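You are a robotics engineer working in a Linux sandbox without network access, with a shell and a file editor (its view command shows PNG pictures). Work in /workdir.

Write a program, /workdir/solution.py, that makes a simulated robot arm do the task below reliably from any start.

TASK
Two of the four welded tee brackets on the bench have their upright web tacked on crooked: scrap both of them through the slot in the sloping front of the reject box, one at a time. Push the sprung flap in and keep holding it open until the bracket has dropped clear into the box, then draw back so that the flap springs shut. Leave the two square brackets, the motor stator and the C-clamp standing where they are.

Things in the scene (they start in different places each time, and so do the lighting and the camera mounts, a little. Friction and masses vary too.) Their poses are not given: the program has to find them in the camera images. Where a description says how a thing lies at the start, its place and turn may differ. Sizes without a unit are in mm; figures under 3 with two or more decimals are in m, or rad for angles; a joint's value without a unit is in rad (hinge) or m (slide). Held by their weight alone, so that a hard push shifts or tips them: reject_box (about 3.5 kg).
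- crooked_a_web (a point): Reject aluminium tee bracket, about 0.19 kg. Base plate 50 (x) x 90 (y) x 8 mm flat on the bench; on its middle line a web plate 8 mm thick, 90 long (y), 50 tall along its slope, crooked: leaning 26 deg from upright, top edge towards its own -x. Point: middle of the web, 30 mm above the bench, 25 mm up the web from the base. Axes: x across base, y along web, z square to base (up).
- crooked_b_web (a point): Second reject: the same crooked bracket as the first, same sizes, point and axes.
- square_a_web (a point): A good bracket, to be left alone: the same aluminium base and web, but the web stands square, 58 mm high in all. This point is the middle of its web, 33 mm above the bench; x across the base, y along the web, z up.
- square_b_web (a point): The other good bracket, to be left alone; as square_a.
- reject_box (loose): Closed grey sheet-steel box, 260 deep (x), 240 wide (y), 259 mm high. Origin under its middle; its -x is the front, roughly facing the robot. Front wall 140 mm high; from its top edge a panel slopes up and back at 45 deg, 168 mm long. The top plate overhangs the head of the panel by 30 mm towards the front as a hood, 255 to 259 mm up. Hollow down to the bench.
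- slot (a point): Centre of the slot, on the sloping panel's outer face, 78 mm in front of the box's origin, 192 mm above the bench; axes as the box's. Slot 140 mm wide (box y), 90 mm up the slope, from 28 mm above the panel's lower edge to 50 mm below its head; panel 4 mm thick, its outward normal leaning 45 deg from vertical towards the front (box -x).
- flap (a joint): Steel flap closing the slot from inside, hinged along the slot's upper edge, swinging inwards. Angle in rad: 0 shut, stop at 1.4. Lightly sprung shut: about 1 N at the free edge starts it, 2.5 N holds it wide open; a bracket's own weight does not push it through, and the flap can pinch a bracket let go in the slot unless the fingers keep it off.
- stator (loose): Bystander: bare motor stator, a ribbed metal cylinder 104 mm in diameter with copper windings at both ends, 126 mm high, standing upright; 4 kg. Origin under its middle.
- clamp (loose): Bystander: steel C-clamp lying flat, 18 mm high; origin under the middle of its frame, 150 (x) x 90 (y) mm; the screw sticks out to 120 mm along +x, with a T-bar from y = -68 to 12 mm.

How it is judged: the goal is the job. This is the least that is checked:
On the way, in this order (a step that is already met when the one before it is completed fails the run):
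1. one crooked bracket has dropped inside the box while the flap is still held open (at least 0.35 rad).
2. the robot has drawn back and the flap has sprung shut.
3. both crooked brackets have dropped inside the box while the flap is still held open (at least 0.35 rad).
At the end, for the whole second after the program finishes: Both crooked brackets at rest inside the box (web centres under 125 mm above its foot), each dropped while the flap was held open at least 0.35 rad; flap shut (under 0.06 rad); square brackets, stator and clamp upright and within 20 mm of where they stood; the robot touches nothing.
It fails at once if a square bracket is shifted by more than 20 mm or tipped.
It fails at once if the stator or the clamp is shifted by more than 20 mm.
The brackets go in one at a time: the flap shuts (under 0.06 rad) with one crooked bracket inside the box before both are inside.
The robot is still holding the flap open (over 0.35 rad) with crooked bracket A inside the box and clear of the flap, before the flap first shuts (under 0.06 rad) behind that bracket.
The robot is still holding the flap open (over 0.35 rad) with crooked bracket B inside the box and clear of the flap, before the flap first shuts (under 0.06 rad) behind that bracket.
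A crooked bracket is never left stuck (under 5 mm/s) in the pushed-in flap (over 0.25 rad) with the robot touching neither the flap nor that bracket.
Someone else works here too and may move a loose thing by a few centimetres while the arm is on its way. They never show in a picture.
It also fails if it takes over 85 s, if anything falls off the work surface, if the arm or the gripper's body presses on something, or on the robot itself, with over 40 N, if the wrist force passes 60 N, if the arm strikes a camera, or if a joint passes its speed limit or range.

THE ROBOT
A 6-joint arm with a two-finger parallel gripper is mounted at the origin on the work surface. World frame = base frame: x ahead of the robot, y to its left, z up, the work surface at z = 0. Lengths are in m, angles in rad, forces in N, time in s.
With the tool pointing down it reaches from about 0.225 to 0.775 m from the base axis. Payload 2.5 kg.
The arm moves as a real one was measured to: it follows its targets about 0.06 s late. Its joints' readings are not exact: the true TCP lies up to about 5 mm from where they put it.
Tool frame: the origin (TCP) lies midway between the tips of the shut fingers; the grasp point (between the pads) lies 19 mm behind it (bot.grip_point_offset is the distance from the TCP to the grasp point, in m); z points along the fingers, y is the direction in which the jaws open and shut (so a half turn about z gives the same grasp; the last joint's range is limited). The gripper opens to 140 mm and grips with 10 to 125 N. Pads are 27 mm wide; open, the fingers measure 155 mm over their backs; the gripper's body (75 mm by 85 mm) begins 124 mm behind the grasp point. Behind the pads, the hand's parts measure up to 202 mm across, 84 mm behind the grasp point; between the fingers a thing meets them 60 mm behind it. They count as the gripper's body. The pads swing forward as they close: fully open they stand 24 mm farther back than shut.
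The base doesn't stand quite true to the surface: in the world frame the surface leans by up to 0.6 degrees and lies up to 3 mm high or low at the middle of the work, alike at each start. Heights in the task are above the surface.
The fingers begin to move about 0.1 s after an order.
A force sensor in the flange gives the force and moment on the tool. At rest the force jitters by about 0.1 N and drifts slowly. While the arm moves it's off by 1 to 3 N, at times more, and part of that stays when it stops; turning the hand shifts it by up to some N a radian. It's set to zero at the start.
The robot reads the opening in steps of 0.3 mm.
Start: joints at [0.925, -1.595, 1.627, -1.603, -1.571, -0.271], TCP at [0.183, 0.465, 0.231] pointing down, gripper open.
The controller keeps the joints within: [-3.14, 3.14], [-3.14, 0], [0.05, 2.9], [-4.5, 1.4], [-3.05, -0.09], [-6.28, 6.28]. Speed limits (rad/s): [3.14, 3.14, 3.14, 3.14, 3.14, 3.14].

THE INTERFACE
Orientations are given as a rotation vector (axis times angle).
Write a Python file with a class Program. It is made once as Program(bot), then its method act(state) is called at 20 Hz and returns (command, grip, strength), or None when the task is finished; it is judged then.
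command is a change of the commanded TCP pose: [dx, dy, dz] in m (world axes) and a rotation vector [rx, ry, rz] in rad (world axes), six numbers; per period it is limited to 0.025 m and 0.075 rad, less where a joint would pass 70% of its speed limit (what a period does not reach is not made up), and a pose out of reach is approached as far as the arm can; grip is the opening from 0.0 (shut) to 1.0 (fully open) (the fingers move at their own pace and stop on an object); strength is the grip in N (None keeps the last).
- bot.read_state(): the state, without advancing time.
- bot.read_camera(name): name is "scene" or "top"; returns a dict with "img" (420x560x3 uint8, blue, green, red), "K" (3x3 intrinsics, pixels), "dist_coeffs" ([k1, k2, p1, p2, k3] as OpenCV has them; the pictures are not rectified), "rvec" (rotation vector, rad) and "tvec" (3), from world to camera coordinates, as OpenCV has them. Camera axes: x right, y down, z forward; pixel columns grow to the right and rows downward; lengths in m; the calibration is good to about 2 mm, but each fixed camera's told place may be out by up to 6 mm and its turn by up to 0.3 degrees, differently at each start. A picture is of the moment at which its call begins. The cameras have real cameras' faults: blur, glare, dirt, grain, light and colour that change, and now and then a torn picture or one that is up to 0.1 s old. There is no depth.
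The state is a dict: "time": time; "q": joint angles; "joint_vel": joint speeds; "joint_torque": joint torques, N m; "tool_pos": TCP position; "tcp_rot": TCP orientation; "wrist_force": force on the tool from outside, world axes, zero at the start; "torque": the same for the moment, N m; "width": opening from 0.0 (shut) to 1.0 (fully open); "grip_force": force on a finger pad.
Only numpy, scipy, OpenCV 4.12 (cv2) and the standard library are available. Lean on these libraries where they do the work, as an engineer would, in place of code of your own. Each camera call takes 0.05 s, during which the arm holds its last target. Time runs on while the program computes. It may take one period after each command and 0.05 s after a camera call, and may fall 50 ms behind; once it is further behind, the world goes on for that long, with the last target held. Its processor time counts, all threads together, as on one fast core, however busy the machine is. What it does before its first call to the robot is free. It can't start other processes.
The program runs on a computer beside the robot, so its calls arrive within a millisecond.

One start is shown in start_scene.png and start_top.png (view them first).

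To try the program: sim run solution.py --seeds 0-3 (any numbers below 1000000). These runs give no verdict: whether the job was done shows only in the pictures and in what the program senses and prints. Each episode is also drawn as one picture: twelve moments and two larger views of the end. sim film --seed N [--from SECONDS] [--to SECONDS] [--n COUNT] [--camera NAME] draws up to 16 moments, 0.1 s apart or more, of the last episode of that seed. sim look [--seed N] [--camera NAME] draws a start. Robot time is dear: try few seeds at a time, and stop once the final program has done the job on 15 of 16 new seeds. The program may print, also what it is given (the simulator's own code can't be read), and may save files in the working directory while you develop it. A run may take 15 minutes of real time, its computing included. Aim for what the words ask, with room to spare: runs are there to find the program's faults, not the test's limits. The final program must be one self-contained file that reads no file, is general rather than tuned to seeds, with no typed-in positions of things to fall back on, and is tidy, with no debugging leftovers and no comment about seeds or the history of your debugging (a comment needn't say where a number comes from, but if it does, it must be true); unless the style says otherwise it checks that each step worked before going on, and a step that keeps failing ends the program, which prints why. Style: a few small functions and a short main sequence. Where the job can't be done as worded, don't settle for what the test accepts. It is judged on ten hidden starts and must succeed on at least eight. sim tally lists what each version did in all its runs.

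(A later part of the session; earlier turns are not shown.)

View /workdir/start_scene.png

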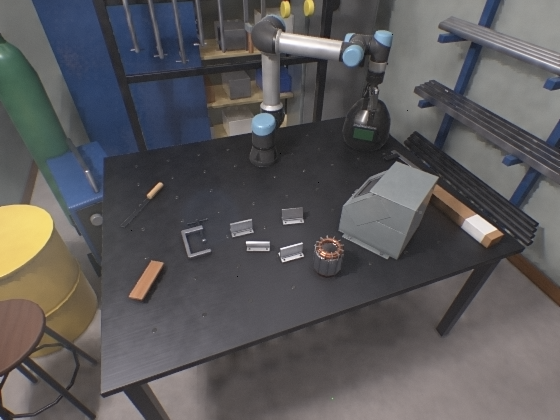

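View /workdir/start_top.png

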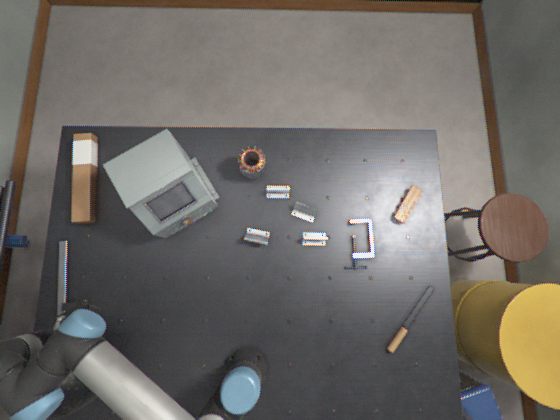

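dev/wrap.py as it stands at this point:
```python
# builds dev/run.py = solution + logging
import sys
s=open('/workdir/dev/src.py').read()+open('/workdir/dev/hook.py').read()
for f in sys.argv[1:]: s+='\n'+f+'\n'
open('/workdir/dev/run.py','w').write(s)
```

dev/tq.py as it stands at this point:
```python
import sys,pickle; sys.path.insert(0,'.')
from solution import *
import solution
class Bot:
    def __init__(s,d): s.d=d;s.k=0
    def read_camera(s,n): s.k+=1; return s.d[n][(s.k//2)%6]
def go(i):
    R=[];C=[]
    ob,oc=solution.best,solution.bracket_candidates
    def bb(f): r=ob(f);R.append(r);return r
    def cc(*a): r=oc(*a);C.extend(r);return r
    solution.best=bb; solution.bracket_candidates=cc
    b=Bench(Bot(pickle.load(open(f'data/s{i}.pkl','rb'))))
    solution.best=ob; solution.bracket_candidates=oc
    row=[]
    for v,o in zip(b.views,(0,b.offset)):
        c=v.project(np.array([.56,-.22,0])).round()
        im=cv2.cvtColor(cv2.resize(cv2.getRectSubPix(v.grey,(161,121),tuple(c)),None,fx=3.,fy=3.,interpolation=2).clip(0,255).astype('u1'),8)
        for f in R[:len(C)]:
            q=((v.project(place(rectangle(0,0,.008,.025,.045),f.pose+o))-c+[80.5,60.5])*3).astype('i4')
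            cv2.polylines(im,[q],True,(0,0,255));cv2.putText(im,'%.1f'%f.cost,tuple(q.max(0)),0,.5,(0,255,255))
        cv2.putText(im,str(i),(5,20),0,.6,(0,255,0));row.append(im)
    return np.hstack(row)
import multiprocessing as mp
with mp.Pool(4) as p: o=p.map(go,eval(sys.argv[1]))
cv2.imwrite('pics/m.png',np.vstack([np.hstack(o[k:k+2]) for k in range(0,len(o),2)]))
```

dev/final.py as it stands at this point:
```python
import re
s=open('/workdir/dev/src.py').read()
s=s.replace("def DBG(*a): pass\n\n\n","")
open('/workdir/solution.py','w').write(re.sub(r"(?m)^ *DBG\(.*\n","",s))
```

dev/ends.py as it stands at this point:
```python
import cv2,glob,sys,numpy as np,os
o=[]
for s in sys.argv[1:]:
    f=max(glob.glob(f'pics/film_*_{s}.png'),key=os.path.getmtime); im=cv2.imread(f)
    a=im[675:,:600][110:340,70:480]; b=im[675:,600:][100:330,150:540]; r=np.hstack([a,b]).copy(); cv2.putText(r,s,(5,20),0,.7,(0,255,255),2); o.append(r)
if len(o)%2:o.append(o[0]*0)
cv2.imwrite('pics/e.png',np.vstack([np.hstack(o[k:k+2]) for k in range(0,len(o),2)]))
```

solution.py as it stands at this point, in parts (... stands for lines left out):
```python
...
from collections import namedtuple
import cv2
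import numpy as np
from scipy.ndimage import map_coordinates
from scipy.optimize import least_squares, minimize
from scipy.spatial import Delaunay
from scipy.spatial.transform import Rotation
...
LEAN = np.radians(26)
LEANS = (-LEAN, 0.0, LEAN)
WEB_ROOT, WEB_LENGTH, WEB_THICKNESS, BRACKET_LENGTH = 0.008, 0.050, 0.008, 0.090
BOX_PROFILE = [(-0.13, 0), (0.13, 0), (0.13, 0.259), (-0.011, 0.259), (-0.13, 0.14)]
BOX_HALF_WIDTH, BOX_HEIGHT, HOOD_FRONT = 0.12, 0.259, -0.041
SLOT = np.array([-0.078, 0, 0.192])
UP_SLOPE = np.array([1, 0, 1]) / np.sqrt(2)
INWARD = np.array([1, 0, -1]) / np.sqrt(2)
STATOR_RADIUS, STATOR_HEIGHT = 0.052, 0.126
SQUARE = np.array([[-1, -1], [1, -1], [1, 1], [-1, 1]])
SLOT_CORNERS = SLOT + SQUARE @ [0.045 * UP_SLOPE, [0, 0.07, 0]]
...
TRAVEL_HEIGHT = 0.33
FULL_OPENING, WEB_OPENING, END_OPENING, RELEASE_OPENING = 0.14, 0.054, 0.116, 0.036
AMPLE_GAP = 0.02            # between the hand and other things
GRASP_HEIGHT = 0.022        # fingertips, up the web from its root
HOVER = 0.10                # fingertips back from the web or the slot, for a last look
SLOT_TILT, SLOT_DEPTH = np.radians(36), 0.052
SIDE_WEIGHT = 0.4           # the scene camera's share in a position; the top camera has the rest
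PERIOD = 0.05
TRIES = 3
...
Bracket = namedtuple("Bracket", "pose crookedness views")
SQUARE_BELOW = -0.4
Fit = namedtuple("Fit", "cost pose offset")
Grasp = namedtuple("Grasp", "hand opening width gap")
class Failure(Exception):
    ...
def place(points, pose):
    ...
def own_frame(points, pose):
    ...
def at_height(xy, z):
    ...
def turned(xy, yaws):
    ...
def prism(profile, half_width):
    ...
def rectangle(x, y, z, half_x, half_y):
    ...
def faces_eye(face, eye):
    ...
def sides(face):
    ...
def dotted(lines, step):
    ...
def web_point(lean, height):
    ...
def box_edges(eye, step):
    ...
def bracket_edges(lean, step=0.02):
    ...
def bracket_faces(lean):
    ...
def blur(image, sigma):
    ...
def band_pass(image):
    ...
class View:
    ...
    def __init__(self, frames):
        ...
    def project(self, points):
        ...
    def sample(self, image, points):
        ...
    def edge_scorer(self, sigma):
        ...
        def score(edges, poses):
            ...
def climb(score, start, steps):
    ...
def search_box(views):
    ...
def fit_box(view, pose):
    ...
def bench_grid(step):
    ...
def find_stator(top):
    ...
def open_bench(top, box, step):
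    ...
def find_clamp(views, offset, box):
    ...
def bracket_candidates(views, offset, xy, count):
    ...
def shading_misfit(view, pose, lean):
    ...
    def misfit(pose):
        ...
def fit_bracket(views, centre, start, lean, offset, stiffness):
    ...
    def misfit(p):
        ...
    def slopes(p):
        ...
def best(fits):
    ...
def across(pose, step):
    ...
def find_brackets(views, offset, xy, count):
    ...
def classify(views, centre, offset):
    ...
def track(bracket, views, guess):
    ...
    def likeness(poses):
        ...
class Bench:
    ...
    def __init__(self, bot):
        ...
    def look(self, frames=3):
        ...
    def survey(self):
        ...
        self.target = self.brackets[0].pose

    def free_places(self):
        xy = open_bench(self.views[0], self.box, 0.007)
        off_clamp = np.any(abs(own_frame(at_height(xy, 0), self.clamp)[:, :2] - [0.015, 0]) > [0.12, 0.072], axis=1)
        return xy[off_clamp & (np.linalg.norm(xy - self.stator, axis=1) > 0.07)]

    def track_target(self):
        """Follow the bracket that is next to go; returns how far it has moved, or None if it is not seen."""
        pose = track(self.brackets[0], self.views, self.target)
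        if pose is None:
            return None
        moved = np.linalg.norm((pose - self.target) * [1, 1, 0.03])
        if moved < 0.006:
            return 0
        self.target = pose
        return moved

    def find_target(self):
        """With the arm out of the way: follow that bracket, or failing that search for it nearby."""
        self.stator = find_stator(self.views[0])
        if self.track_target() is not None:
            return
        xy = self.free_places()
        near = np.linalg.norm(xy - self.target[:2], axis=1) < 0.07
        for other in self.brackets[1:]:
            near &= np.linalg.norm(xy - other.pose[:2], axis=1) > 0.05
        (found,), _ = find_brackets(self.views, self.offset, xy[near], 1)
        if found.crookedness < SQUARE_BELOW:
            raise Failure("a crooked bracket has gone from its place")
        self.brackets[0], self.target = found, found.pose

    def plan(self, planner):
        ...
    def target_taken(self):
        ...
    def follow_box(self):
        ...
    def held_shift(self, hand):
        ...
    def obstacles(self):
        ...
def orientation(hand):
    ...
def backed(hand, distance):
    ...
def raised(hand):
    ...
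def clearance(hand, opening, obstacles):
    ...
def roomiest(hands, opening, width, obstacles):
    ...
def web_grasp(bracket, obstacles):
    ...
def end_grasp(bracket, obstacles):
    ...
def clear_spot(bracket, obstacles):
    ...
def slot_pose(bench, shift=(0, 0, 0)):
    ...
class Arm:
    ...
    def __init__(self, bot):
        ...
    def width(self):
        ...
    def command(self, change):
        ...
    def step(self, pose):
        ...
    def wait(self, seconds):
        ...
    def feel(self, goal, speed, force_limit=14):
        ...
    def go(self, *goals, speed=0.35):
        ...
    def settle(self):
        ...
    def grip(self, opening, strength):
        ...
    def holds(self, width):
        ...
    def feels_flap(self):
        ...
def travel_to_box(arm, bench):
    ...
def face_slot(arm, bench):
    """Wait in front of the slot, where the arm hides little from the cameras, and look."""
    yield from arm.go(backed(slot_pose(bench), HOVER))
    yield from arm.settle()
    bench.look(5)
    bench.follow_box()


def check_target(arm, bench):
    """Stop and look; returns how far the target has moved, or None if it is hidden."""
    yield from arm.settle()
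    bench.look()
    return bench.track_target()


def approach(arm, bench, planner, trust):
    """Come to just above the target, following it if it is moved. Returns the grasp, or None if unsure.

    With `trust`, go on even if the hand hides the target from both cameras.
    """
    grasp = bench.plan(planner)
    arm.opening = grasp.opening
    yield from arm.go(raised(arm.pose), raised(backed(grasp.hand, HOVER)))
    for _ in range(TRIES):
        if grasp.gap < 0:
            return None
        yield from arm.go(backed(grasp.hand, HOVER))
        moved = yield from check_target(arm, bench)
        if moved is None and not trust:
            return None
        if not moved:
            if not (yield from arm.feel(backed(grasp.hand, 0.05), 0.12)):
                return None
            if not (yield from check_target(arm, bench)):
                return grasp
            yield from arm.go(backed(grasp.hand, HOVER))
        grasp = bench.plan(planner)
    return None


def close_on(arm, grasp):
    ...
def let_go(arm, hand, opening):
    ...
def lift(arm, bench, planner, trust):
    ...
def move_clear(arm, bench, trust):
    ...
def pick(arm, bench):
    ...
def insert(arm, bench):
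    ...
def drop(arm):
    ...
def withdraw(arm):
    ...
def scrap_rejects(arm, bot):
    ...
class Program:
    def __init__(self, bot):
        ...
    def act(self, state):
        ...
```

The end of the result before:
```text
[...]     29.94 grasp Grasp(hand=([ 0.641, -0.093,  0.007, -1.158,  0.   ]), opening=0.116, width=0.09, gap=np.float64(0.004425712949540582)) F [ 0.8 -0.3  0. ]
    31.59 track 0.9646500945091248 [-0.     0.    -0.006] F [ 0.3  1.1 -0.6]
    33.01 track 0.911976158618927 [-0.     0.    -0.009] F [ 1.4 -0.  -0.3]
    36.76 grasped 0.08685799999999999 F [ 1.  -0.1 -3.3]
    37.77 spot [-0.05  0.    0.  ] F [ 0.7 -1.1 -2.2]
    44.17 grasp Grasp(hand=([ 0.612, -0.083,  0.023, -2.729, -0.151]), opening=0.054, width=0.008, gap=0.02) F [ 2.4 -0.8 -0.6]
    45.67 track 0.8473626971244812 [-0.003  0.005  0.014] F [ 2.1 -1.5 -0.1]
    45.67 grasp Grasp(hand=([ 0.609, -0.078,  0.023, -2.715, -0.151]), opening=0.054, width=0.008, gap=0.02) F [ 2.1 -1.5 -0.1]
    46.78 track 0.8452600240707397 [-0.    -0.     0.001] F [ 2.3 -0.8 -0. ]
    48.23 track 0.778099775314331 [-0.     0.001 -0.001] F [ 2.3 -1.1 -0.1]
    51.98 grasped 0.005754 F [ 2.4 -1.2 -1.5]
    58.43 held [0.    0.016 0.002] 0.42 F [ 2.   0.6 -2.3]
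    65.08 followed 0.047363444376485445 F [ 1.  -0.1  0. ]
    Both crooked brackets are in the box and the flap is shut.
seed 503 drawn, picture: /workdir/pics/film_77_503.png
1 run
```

```bash
cd /workdir; grep -n -i -E "DBG|seed|open\(" solution.py; awk 'length>120' solution.py; for s in 600-603 604-607; do sim run solution.py --seeds $s | grep -vE "drawn|printed"; done; python3 dev/ends.py 600 601 602 603 604 605 606 607
```

View /workdir/pics/e.png

```text
    half_y = np.interp(back, [0.06, 0.08, 0.17, 0.2, 0.27], [opening / 2 + 0.014, opening / 2 + 0.031, 0.07, 0.045, 0.055])
seed 600: ran (56.18 s, 8.12 s of it while the program computed)
  peaks (forces smoothed over 0.04 s; joint_speed as a share of its limit): {'wrist_N': 5.61, 'joint_speed': 0.48}
    Both crooked brackets are in the box and the flap is shut.
seed 601: ran (54.32 s, 9.02 s of it while the program computed)
  peaks (forces smoothed over 0.04 s; joint_speed as a share of its limit): {'wrist_N': 5.65, 'joint_speed': 0.44}
    Both crooked brackets are in the box and the flap is shut.
seed 602: ran (60.42 s, 11.12 s of it while the program computed)
  peaks (forces smoothed over 0.04 s; joint_speed as a share of its limit): {'wrist_N': 2.43, 'joint_speed': 0.45}
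    Stopped: could not grasp a crooked bracket
seed 603: ran (53.56 s, 4.66 s of it while the program computed)
  peaks (forces smoothed over 0.04 s; joint_speed as a share of its limit): {'wrist_N': 5.98, 'joint_speed': 0.48}
    Both crooked brackets are in the box and the flap is shut.
4 run
seed 604: ran (58.92 s, 10.47 s of it while the program computed)
  peaks (forces smoothed over 0.04 s; joint_speed as a share of its limit): {'wrist_N': 5.94, 'joint_speed': 0.56}; upsets: ['crooked_a was moved 19 mm at 16.8 s']
    Both crooked brackets are in the box and the flap is shut.
seed 605: ran (57.05 s, 10.3 s of it while the program computed)
  peaks (forces smoothed over 0.04 s; joint_speed as a share of its limit): {'wrist_N': 5.91, 'joint_speed': 0.59}
    Both crooked brackets are in the box and the flap is shut.
seed 606: ran (54.03 s, 6.93 s of it while the program computed)
  peaks (forces smoothed over 0.04 s; joint_speed as a share of its limit): {'wrist_N': 6.34, 'joint_speed': 0.57}; upsets: ['crooked_a was moved 31 mm at 9.8 s']
    Both crooked brackets are in the box and the flap is shut.
seed 607: ran (57.36 s, 10.01 s of it while the program computed)
  peaks (forces smoothed over 0.04 s; joint_speed as a share of its limit): {'wrist_N': 5.53, 'joint_speed': 0.63}; upsets: ['crooked_a was moved 21 mm at 13.5 s']
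    Both crooked brackets are in the box and the flap is shut.
4 run
```

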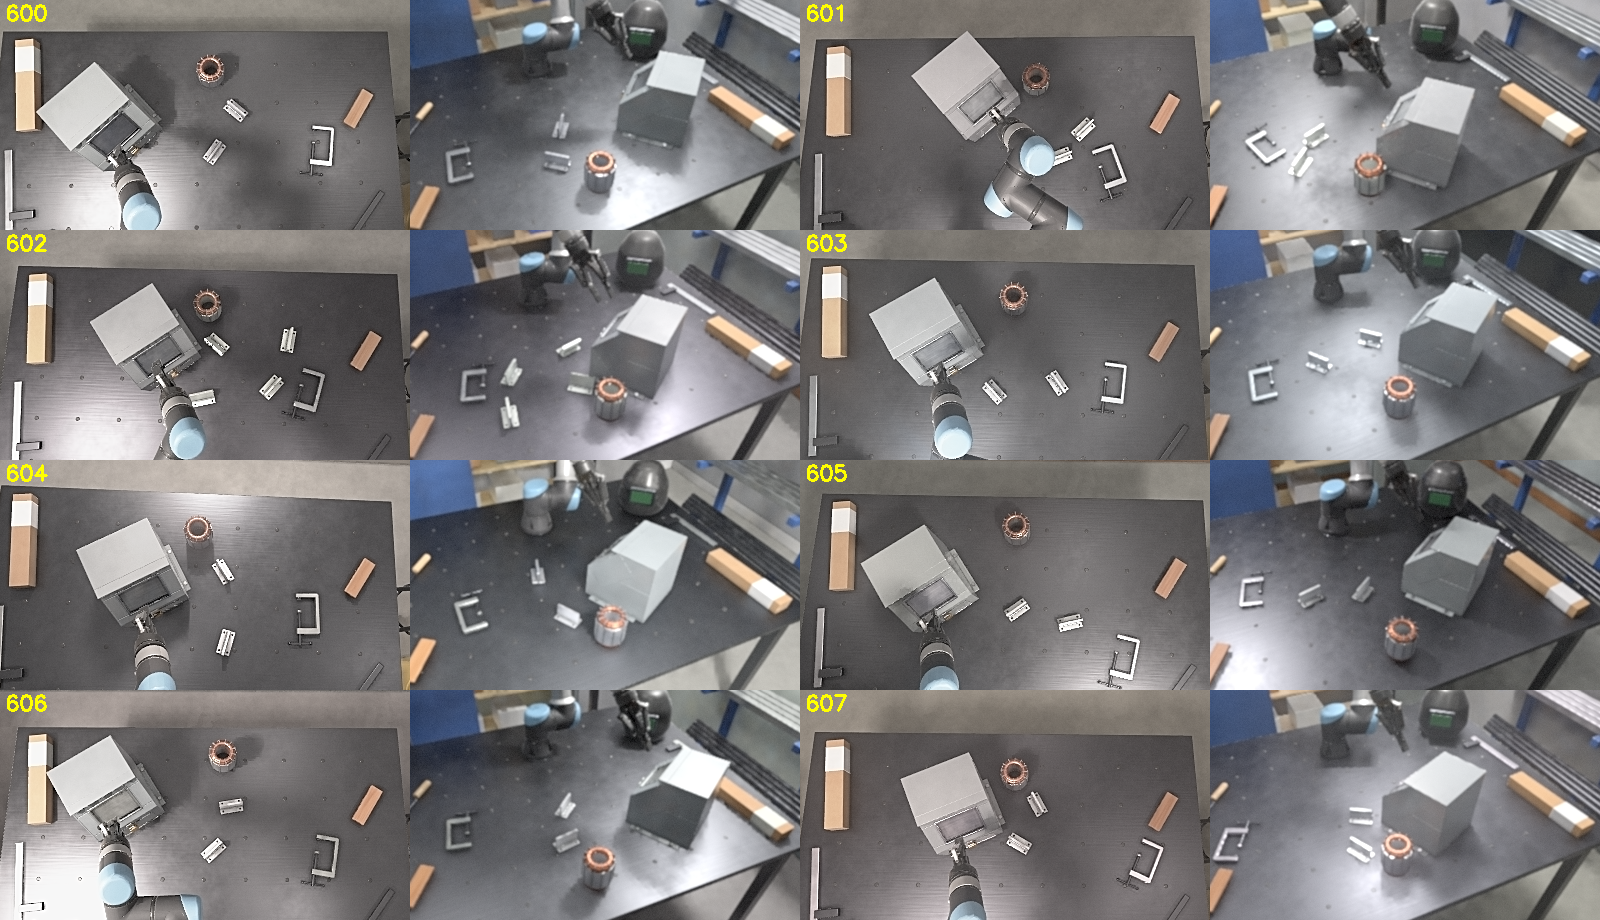

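```bash
cd /workdir; python3 dev/wrap.py "_a=Program.act" "def act(s,st):
    if st['time']>27: st=dict(st,time=99)
    return _a(s,st)
Program.act=act"; sim run dev/run.py --seeds 602 | grep -vE " box \[|pinch|drawn" | sed 's/array//g'; python3 - <<'E'
import pickle,glob
L,S,E=pickle.load(open(sorted(glob.glob('/workdir/data/run*.pkl'))[-1],'rb'))
pickle.dump({n:[s[2] for s in S[:14] if s[1]==n] for n in ('top','scene')},open('/workdir/data/s40.pkl','wb'))
E
sed -i 's/from solution import/sys.path.insert(0,"dev");from src import/; s/^import solution/import src as solution/; s/(161,121)/(161,121)/; s/\[.56,-.22,0\]/[.56,-.12,0]/' dev/tq.py; OMP_NUM_THREADS=1 python3 dev/tq.py "[40,14]"
```

View /workdir/pics/m.png

```text
seed 602: ran (28.32 s, 8.43 s of it while the program computed)
  peaks (forces smoothed over 0.04 s; joint_speed as a share of its limit): {'wrist_N': 2.44, 'joint_speed': 0.45}
  printed:
    5.03 rough [-4.88 -4.81 -4.62 -3.17 -1.01 -1.  ] F [-0.2  0.1  0.1]
    6.75 survey [(([ 0.413, -0.007, -2.922]), 2.22), (([ 0.629, -0.058, -0.71 ]), 0.57), (([ 0.465, -0.272,  0.833]), -2.45), (([ 0.651, -0.34 ,  1.401]), -2.74)] [0.613 0.178 0.616] [0.006 0.01  0.   ] [0.01  0.007 0.   ] F [ 0.3 -0.2  0.1]
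    6.87 track 1.0000001192092896 [0. 0. 0.] F [-0.   0.3  0.1]
    9.98 grasp Grasp(hand=([ 0.432, -0.001,  0.025, -2.922,  0.151]), opening=0.054, width=0.008, gap=0.02) F [-0.3 -2.6 -1.7]
    11.61 track 0.9956019520759583 [-0.     0.     0.003] F [-0.2 -1.4  0.4]
    13.23 track 0.7812440991401672 [ 0.001 -0.007  0.041] F [-1.  -1.8  0.6]
    13.68 grasp Grasp(hand=([ 0.433, -0.007,  0.025, -2.881,  0.151]), opening=0.054, width=0.008, gap=0.02) F [-1.7 -1.   0.4]
    14.84 track 0.9924832582473755 [-0.001  0.007 -0.042] F [-0.7 -2.2 -0.1]
    14.84 grasp Grasp(hand=([ 0.431, -0.001,  0.025, -2.923,  0.151]), opening=0.054, width=0.008, gap=0.02) F [-0.7 -2.2 -0.1]
    15.97 track 0.9962310194969177 [ 0.    -0.     0.002] F [-0.8 -2.8  0.1]
    17.52 track 0.7809494137763977 [ 0.001 -0.007  0.04 ] F [-0.7 -1.1 -0.2]
    24.08 track 0.9968188405036926 [-0.001  0.007 -0.04 ] F [-1.6  0.4 -0.1]
1 run
```

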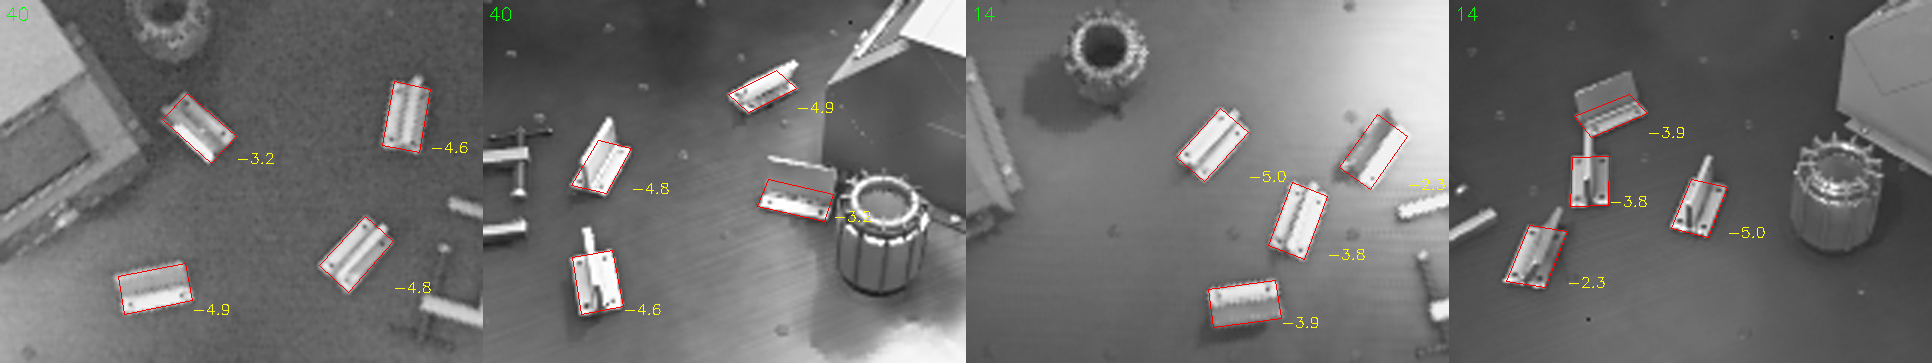

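```bash
cd /workdir; python3 - <<'E'
s=open('dev/src.py').read()
def rep(a,b):
    global s
    assert a in s,a
    s=s.replace(a,b)
rep('''    def track_target(self):
        """Follow the bracket that is next to go; returns how far it has moved, or None if it is not seen."""''','''    def track_target(self, tolerance):
        """Follow the target; returns how far it has moved (0 within the tolerance), or None if it is not seen."""''')
rep("if moved < 0.006:","if moved < tolerance:")
rep("self.track_target() is not None","self.track_target(0.005) is not None")
rep("follow that bracket, or failing","follow the target, or failing")
rep("def check_target(arm, bench):","def check_target(arm, bench, tolerance):")
rep("return bench.track_target()","return bench.track_target(tolerance)")
rep("moved = yield from check_target(arm, bench)","moved = yield from check_target(arm, bench, 0.008)")
rep('''            if not (yield from check_target(arm, bench)):''','''            # This close, the fingers bias the match, so only a large shift counts.
            if not (yield from check_target(arm, bench, 0.015)):''')
rep("    half_y = np.interp(back, [0.06, 0.08, 0.17, 0.2, 0.27], [opening / 2 + 0.014, opening / 2 + 0.031, 0.07, 0.045, 0.055])","    pad = opening / 2\n    half_y = np.interp(back, [0.06, 0.08, 0.17, 0.2, 0.27], [pad + 0.014, pad + 0.031, 0.07, 0.045, 0.055])")
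open('dev/src.py','w').write(s)
E
python3 dev/final.py; for s in 602 700-703 704-707; do sim run solution.py --seeds $s | grep -vE "drawn|printed"; done; python3 dev/ends.py 602 700 701 702 703 704 705 706 707
```

View /workdir/pics/e.png

```text
seed 602: ran (55.27 s, 8.52 s of it while the program computed)
  peaks (forces smoothed over 0.04 s; joint_speed as a share of its limit): {'wrist_N': 6.53, 'joint_speed': 0.45}
    Both crooked brackets are in the box and the flap is shut.
1 run
seed 700: ran (61.67 s, 15.87 s of it while the program computed)
  peaks (forces smoothed over 0.04 s; joint_speed as a share of its limit): {'wrist_N': 5.77, 'joint_speed': 0.63}; upsets: ['crooked_a was moved 31 mm at 17.6 s']
    Both crooked brackets are in the box and the flap is shut.
seed 701: ran (58.58 s, 10.62 s of it while the program computed)
  peaks (forces smoothed over 0.04 s; joint_speed as a share of its limit): {'wrist_N': 10.29, 'joint_speed': 0.46}; upsets: ['crooked_a was moved 23 mm at 13.5 s']
    Both crooked brackets are in the box and the flap is shut.
seed 702: ran (59.37 s, 12.02 s of it while the program computed)
  peaks (forces smoothed over 0.04 s; joint_speed as a share of its limit): {'wrist_N': 5.92, 'joint_speed': 0.53}
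    Both crooked brackets are in the box and the flap is shut.
seed 703: ran (61.73 s, 12.47 s of it while the program computed)
  peaks (forces smoothed over 0.04 s; joint_speed as a share of its limit): {'wrist_N': 6.91, 'joint_speed': 0.44}
    Both crooked brackets are in the box and the flap is shut.
4 run
seed 704: ran (56.97 s, 9.97 s of it while the program computed)
  peaks (forces smoothed over 0.04 s; joint_speed as a share of its limit): {'wrist_N': 5.67, 'joint_speed': 0.65}; upsets: ['crooked_a was moved 15 mm at 12.2 s']
    Both crooked brackets are in the box and the flap is shut.
seed 705: ran (57.81 s, 9.56 s of it while the program computed)
  peaks (forces smoothed over 0.04 s; joint_speed as a share of its limit): {'wrist_N': 8.3, 'joint_speed': 0.59}; upsets: ['crooked_a was moved 32 mm at 13.0 s']
    Both crooked brackets are in the box and the flap is shut.
seed 706: ran (71.18 s, 9.13 s of it while the program computed)
  peaks (forces smoothed over 0.04 s; joint_speed as a share of its limit): {'wrist_N': 6.81, 'joint_speed': 0.53}
    Both crooked brackets are in the box and the flap is shut.
seed 707: ran (54.7 s, 9.35 s of it while the program computed)
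  peaks (forces smoothed over 0.04 s; joint_speed as a share of its limit): {'wrist_N': 7.9, 'joint_speed': 0.64}
    Both crooked brackets are in the box and the flap is shut.
4 run
```

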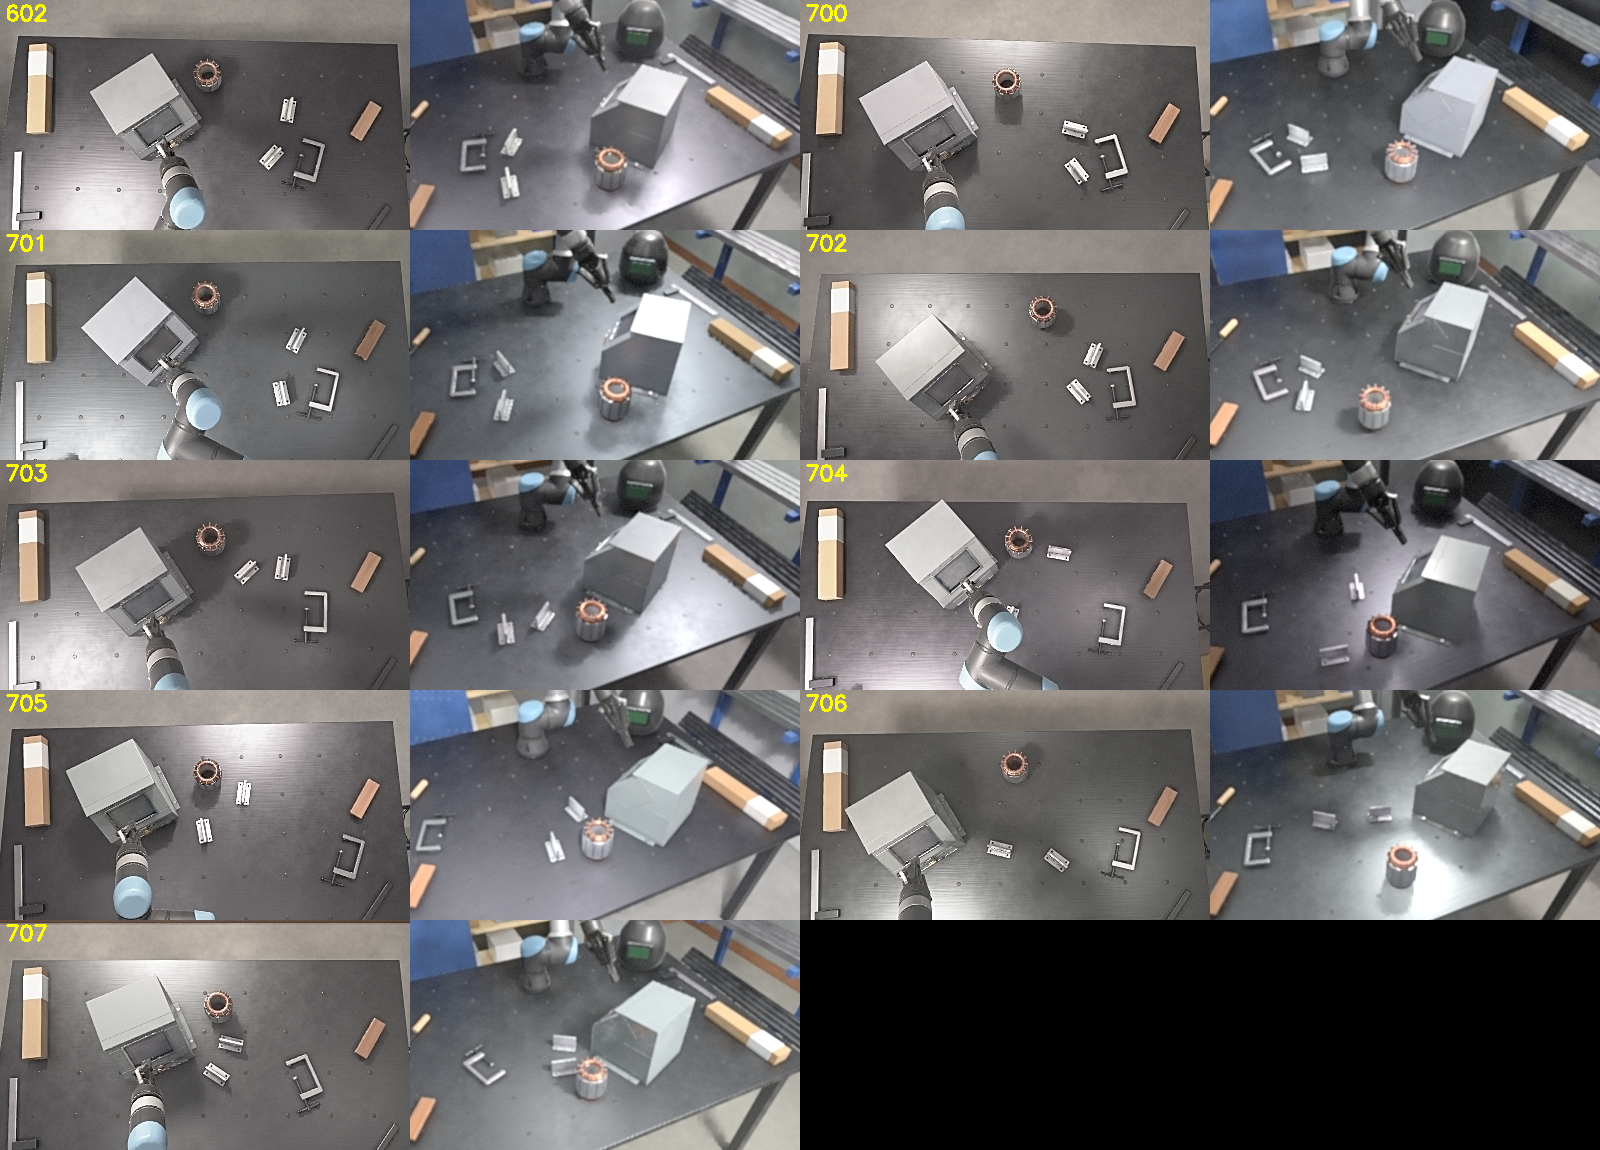

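```bash
cd /workdir; for s in 708-711 712-715; do sim run solution.py --seeds $s | grep -vE "drawn|printed"; done; python3 dev/ends.py 708 709 710 711 712 713 714 715; sim tally | tail -25; sim film --seed 706 --from 5 --to 70 --n 16
```

View /workdir/pics/e.png

```text
seed 708: ran (53.25 s, 7.15 s of it while the program computed)
  peaks (forces smoothed over 0.04 s; joint_speed as a share of its limit): {'wrist_N': 10.72, 'joint_speed': 0.59}
    Both crooked brackets are in the box and the flap is shut.
seed 709: ran (53.13 s, 7.28 s of it while the program computed)
  peaks (forces smoothed over 0.04 s; joint_speed as a share of its limit): {'wrist_N': 5.24, 'joint_speed': 0.53}; upsets: ['crooked_a was moved 29 mm at 9.3 s']
    Both crooked brackets are in the box and the flap is shut.
seed 710: ran (53.48 s, 8.28 s of it while the program computed)
  peaks (forces smoothed over 0.04 s; joint_speed as a share of its limit): {'wrist_N': 7.52, 'joint_speed': 0.59}
    Both crooked brackets are in the box and the flap is shut.
seed 711: ran (54.57 s, 8.42 s of it while the program computed)
  peaks (forces smoothed over 0.04 s; joint_speed as a share of its limit): {'wrist_N': 9.45, 'joint_speed': 0.6}; upsets: ['crooked_a was moved 17 mm at 32.8 s']
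    Both crooked brackets are in the box and the flap is shut.
4 run
seed 712: ran (71.6 s, 10.35 s of it while the program computed)
  peaks (forces smoothed over 0.04 s; joint_speed as a share of its limit): {'wrist_N': 5.7, 'joint_speed': 0.48}; upsets: ['crooked_a was moved 18 mm at 12.2 s']
    Both crooked brackets are in the box and the flap is shut.
seed 713: ran (54.95 s, 9.05 s of it while the program computed)
  peaks (forces smoothed over 0.04 s; joint_speed as a share of its limit): {'wrist_N': 5.12, 'joint_speed': 0.59}; upsets: ['crooked_a was moved 25 mm at 12.6 s']
    Both crooked brackets are in the box and the flap is shut.
seed 714: ran (59.5 s, 7.3 s of it while the program computed)
  peaks (forces smoothed over 0.04 s; joint_speed as a share of its limit): {'wrist_N': 12.31, 'joint_speed': 0.6}
    Both crooked brackets are in the box and the flap is shut.
seed 715: ran (56.88 s, 6.77 s of it while the program computed)
  peaks (forces smoothed over 0.04 s; joint_speed as a share of its limit): {'wrist_N': 5.62, 'joint_speed': 0.57}; upsets: ['crooked_a was moved 33 mm at 10.0 s']
    Both crooked brackets are in the box and the flap is shut.
4 run
versions 1-3: 43 runs
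version 4, dev/run.py: 2 runs, on seeds 2-3; peak wrist force 6 N, highest fall 69 mm
version 5, dev/run.py: 4 runs, on seeds 100-103; peak wrist force 8 N, highest fall 78 mm
version 6, dev/id.py: 8 runs, on seeds 16-19,28-31; peak wrist force 0 N, highest fall 0 mm
version 7, dev/run.py: 4 runs, on seeds 18-19,28,31; peak wrist force 6 N, highest fall 74 mm
version 8, dev/run.py: 3 runs, on seeds 11,18,22; peak wrist force 17 N, highest fall 63 mm
version 9, dev/run.py: 3 runs, on seeds 2-3,18; peak wrist force 10 N, highest fall 67 mm
version 10, solution.py: 8 runs, on seeds 500-507; peak wrist force 23 N, highest fall 72 mm
version 11, dev/run.py: 1 runs, on seeds 503; peak wrist force 23 N, highest fall 59 mm
version 12, dev/run.py: 1 runs, on seeds 503; peak wrist force 6 N, highest fall 51 mm
version 13, solution.py: 8 runs, on seeds 600-607; peak wrist force 6 N, highest fall 66 mm
version 14, dev/run.py: 1 runs, on seeds 602; peak wrist force 2 N, highest fall 0 mm
version 15, solution.py as it stands: 17 runs, on seeds 602,700-715; peak wrist force 12 N, highest fall 82 mm
picture: /workdir/pics/part_1_706.png
```

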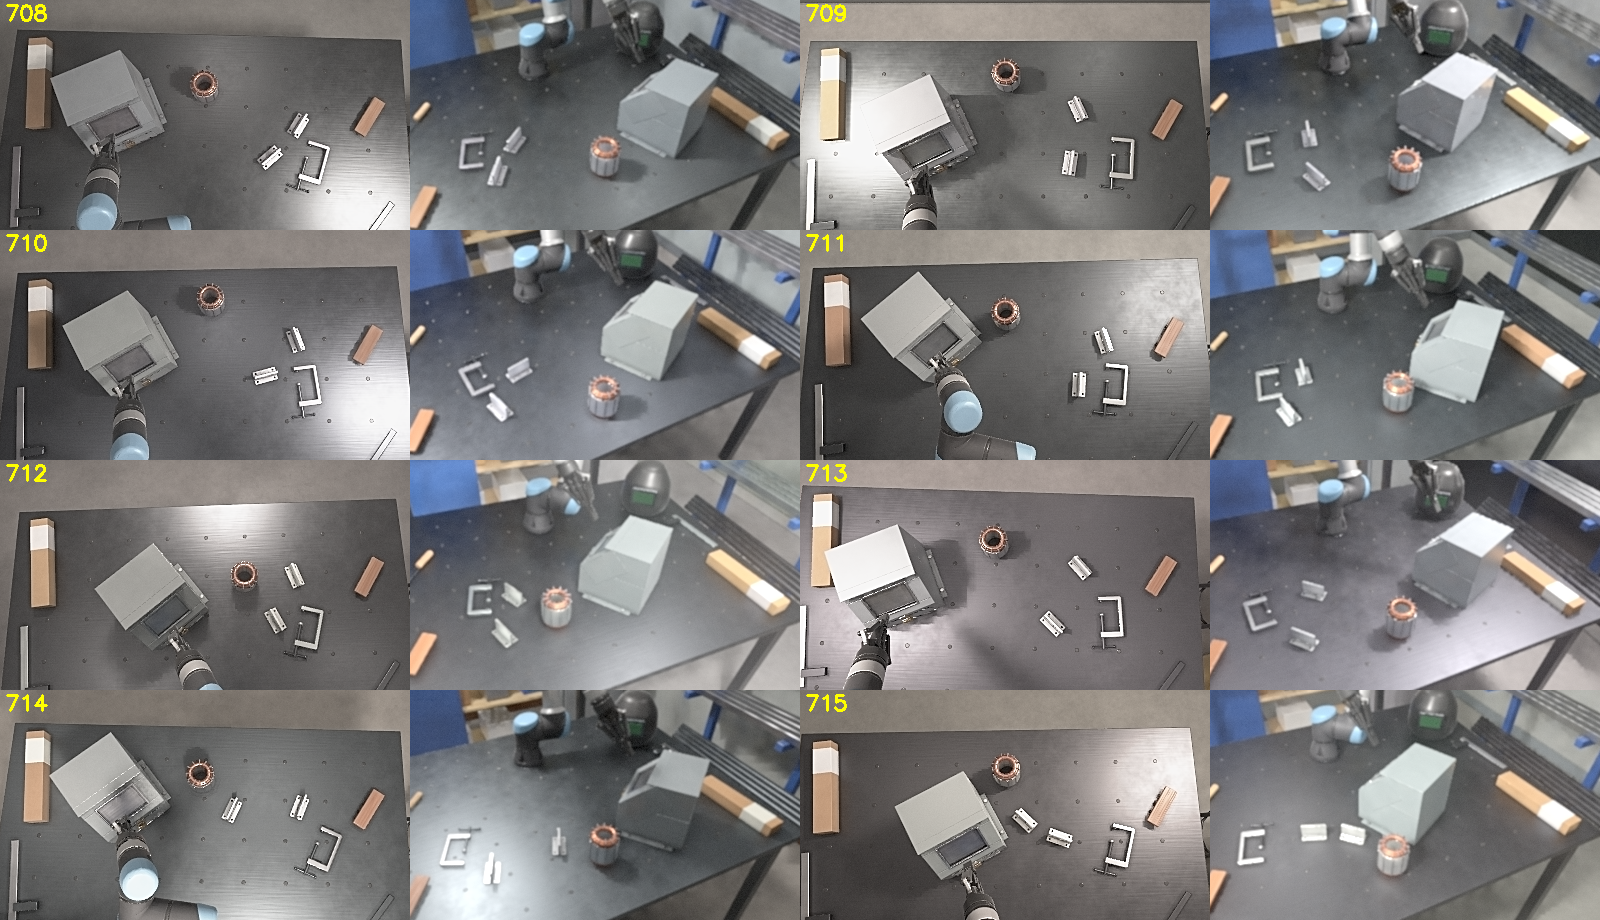

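```bash
cd /workdir; sim film --seed 712 --from 0 --to 71 --n 16 --camera top; sim film --seed 706 --from 0 --to 71 --n 16 --camera top; python3 - <<'E'
import cv2,glob,os,numpy as np
f=sorted(glob.glob('pics/part_*'),key=os.path.getmtime)[-2:]
cv2.imwrite('pics/m.png',np.hstack([cv2.imread(x) for x in f]))
o=[]
for s in range(700,716):
    im=cv2.imread(glob.glob(f'pics/film_*_{s}.png')[0])[675:,:600][160:310,250:410]; im=cv2.resize(im,None,fx=2.8,fy=2.8,interpolation=2); cv2.putText(im,str(s),(5,20),0,.7,(0,255,255),2); o.append(im)
cv2.imwrite('pics/e.png',np.vstack([np.hstack(o[k:k+4]) for k in range(0,16,4)]))
E
wc -l solution.py; grep -n -i -E "DBG|seed|open\(" solution.py
```

View /workdir/pics/m.png

View /workdir/pics/e.png

```text
picture: /workdir/pics/part_2_712.png
picture: /workdir/pics/part_3_706.png
777 solution.py
```

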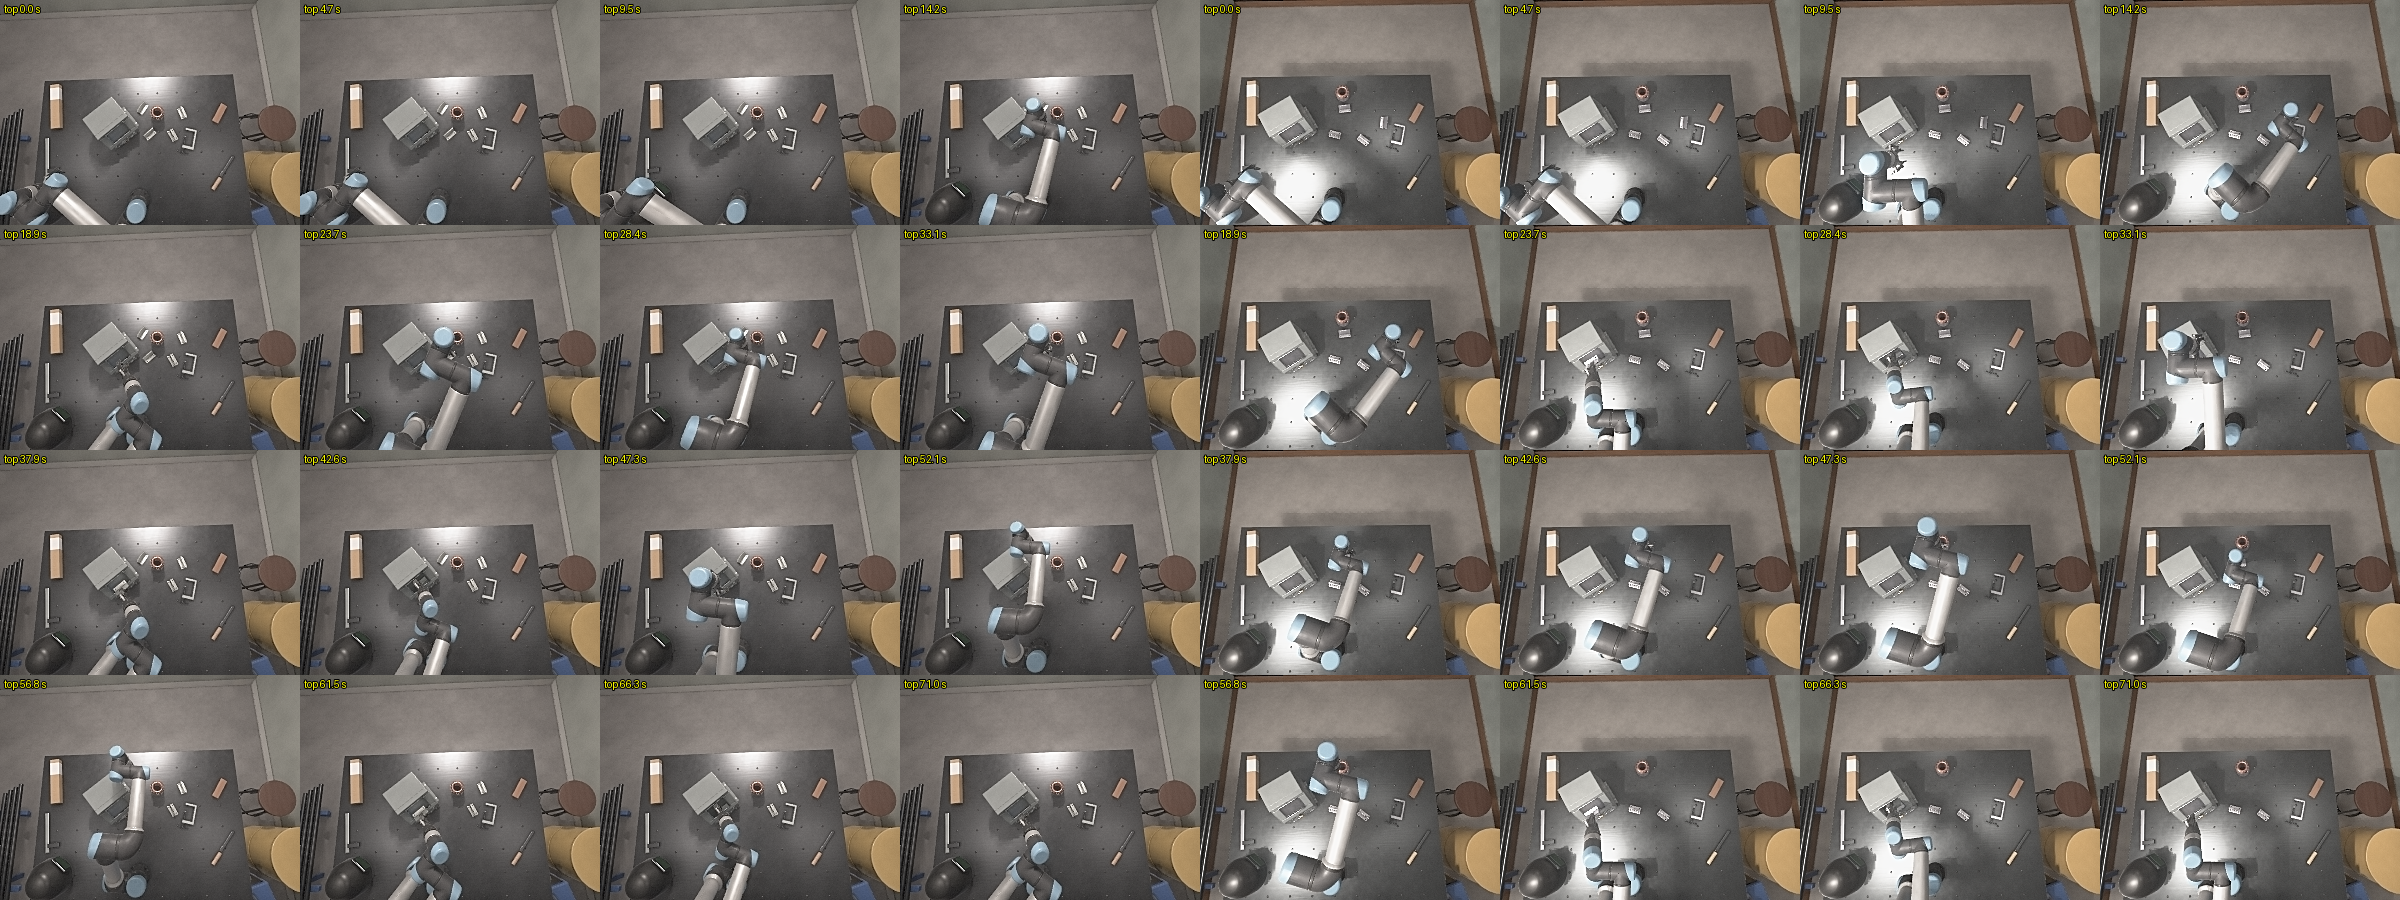

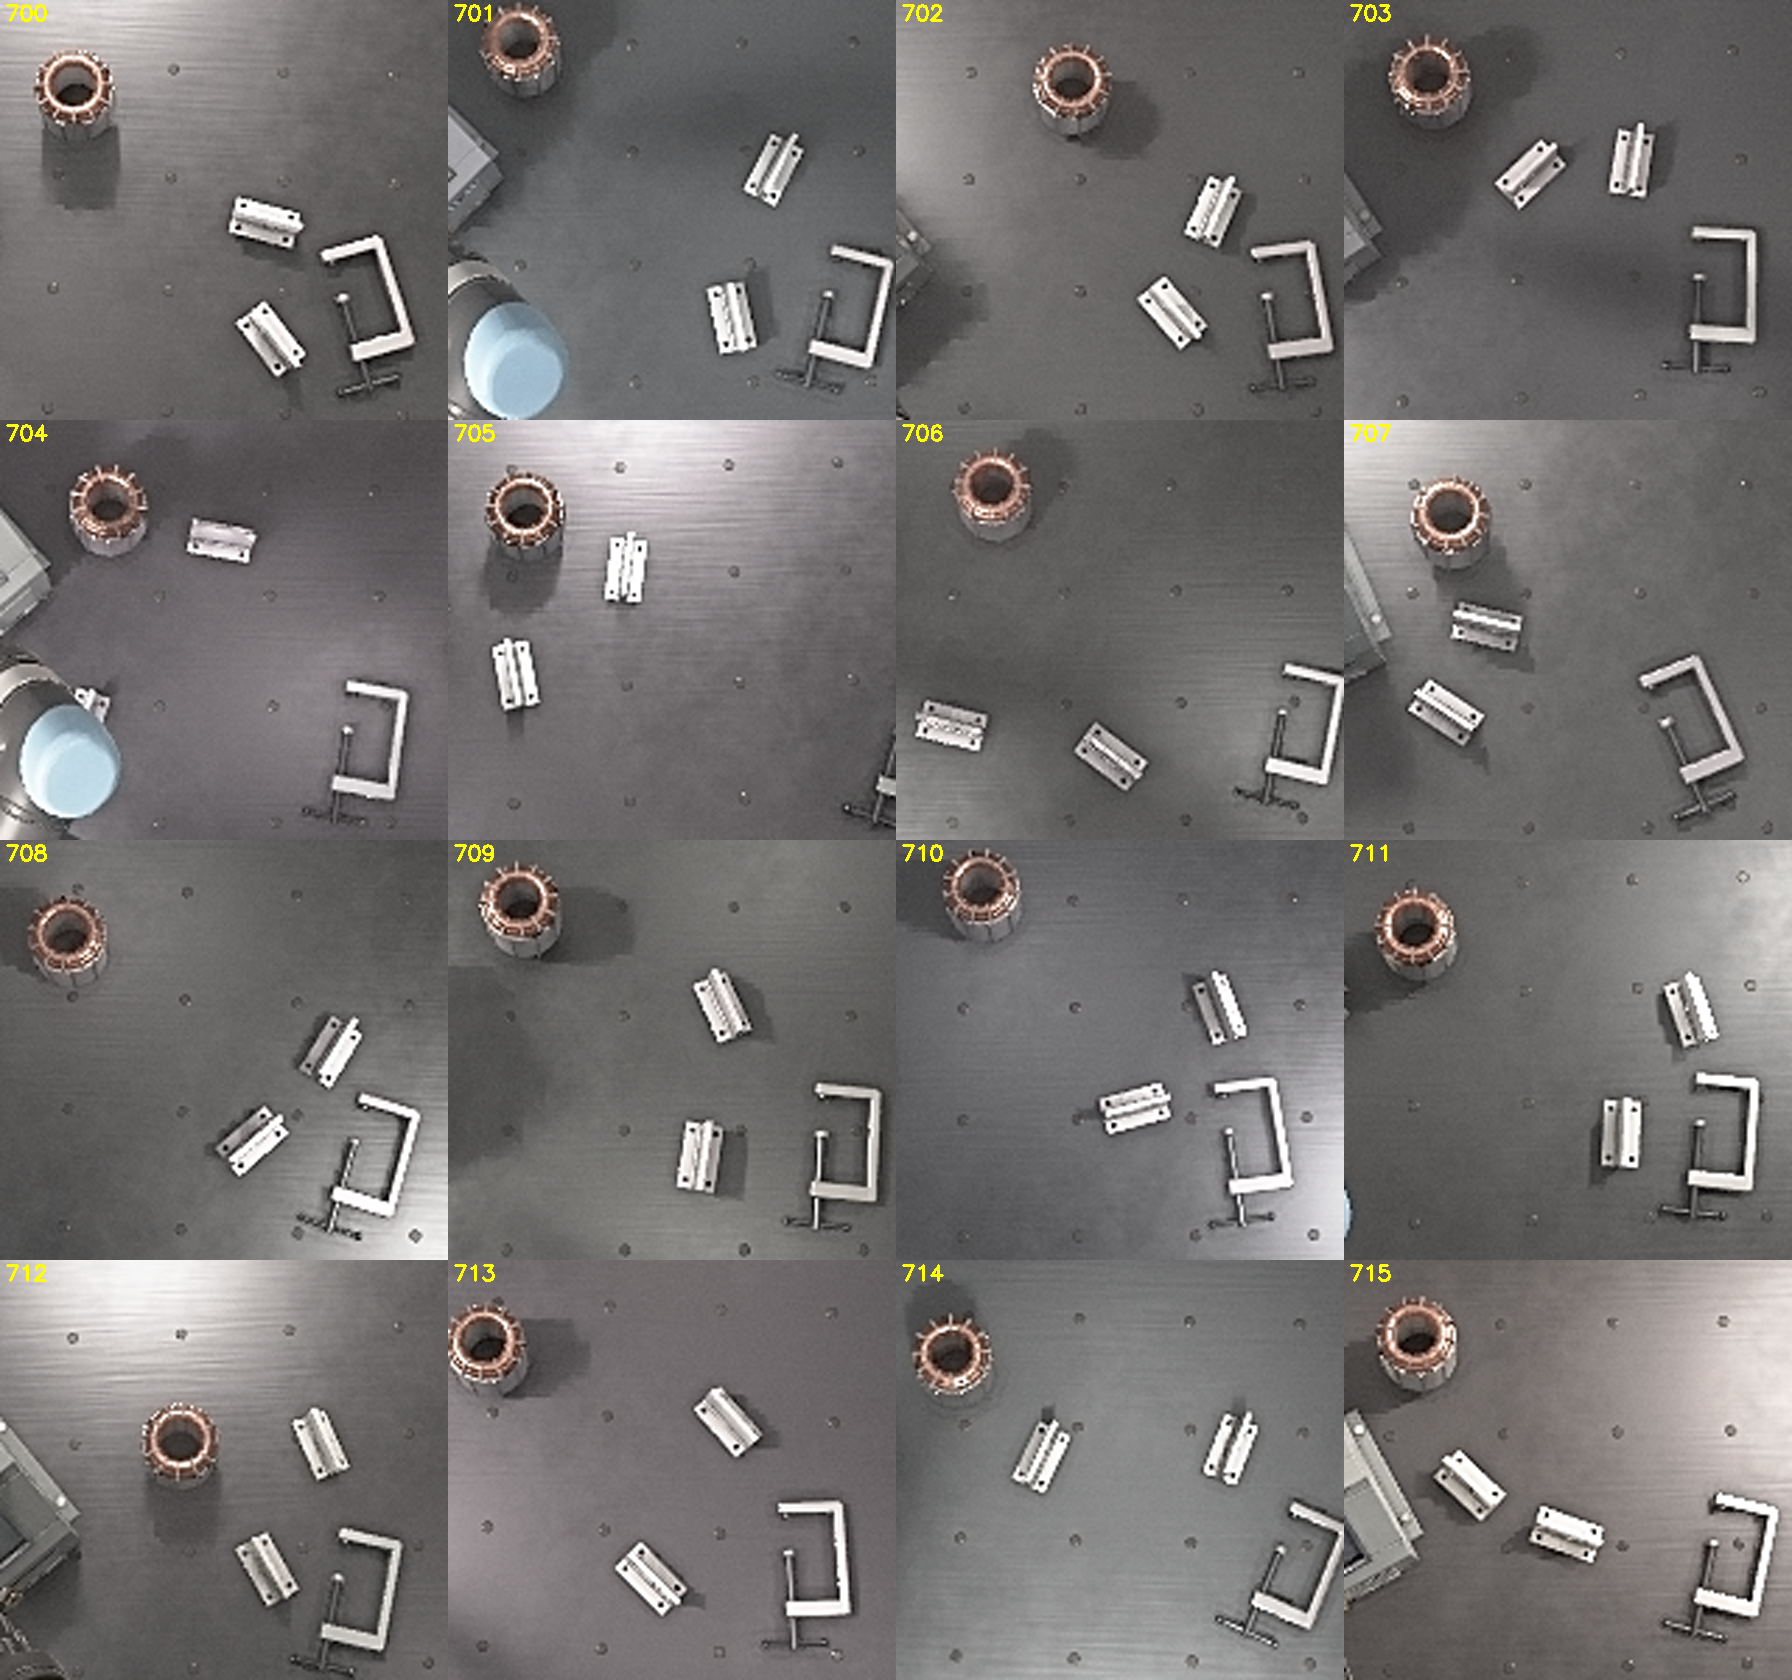

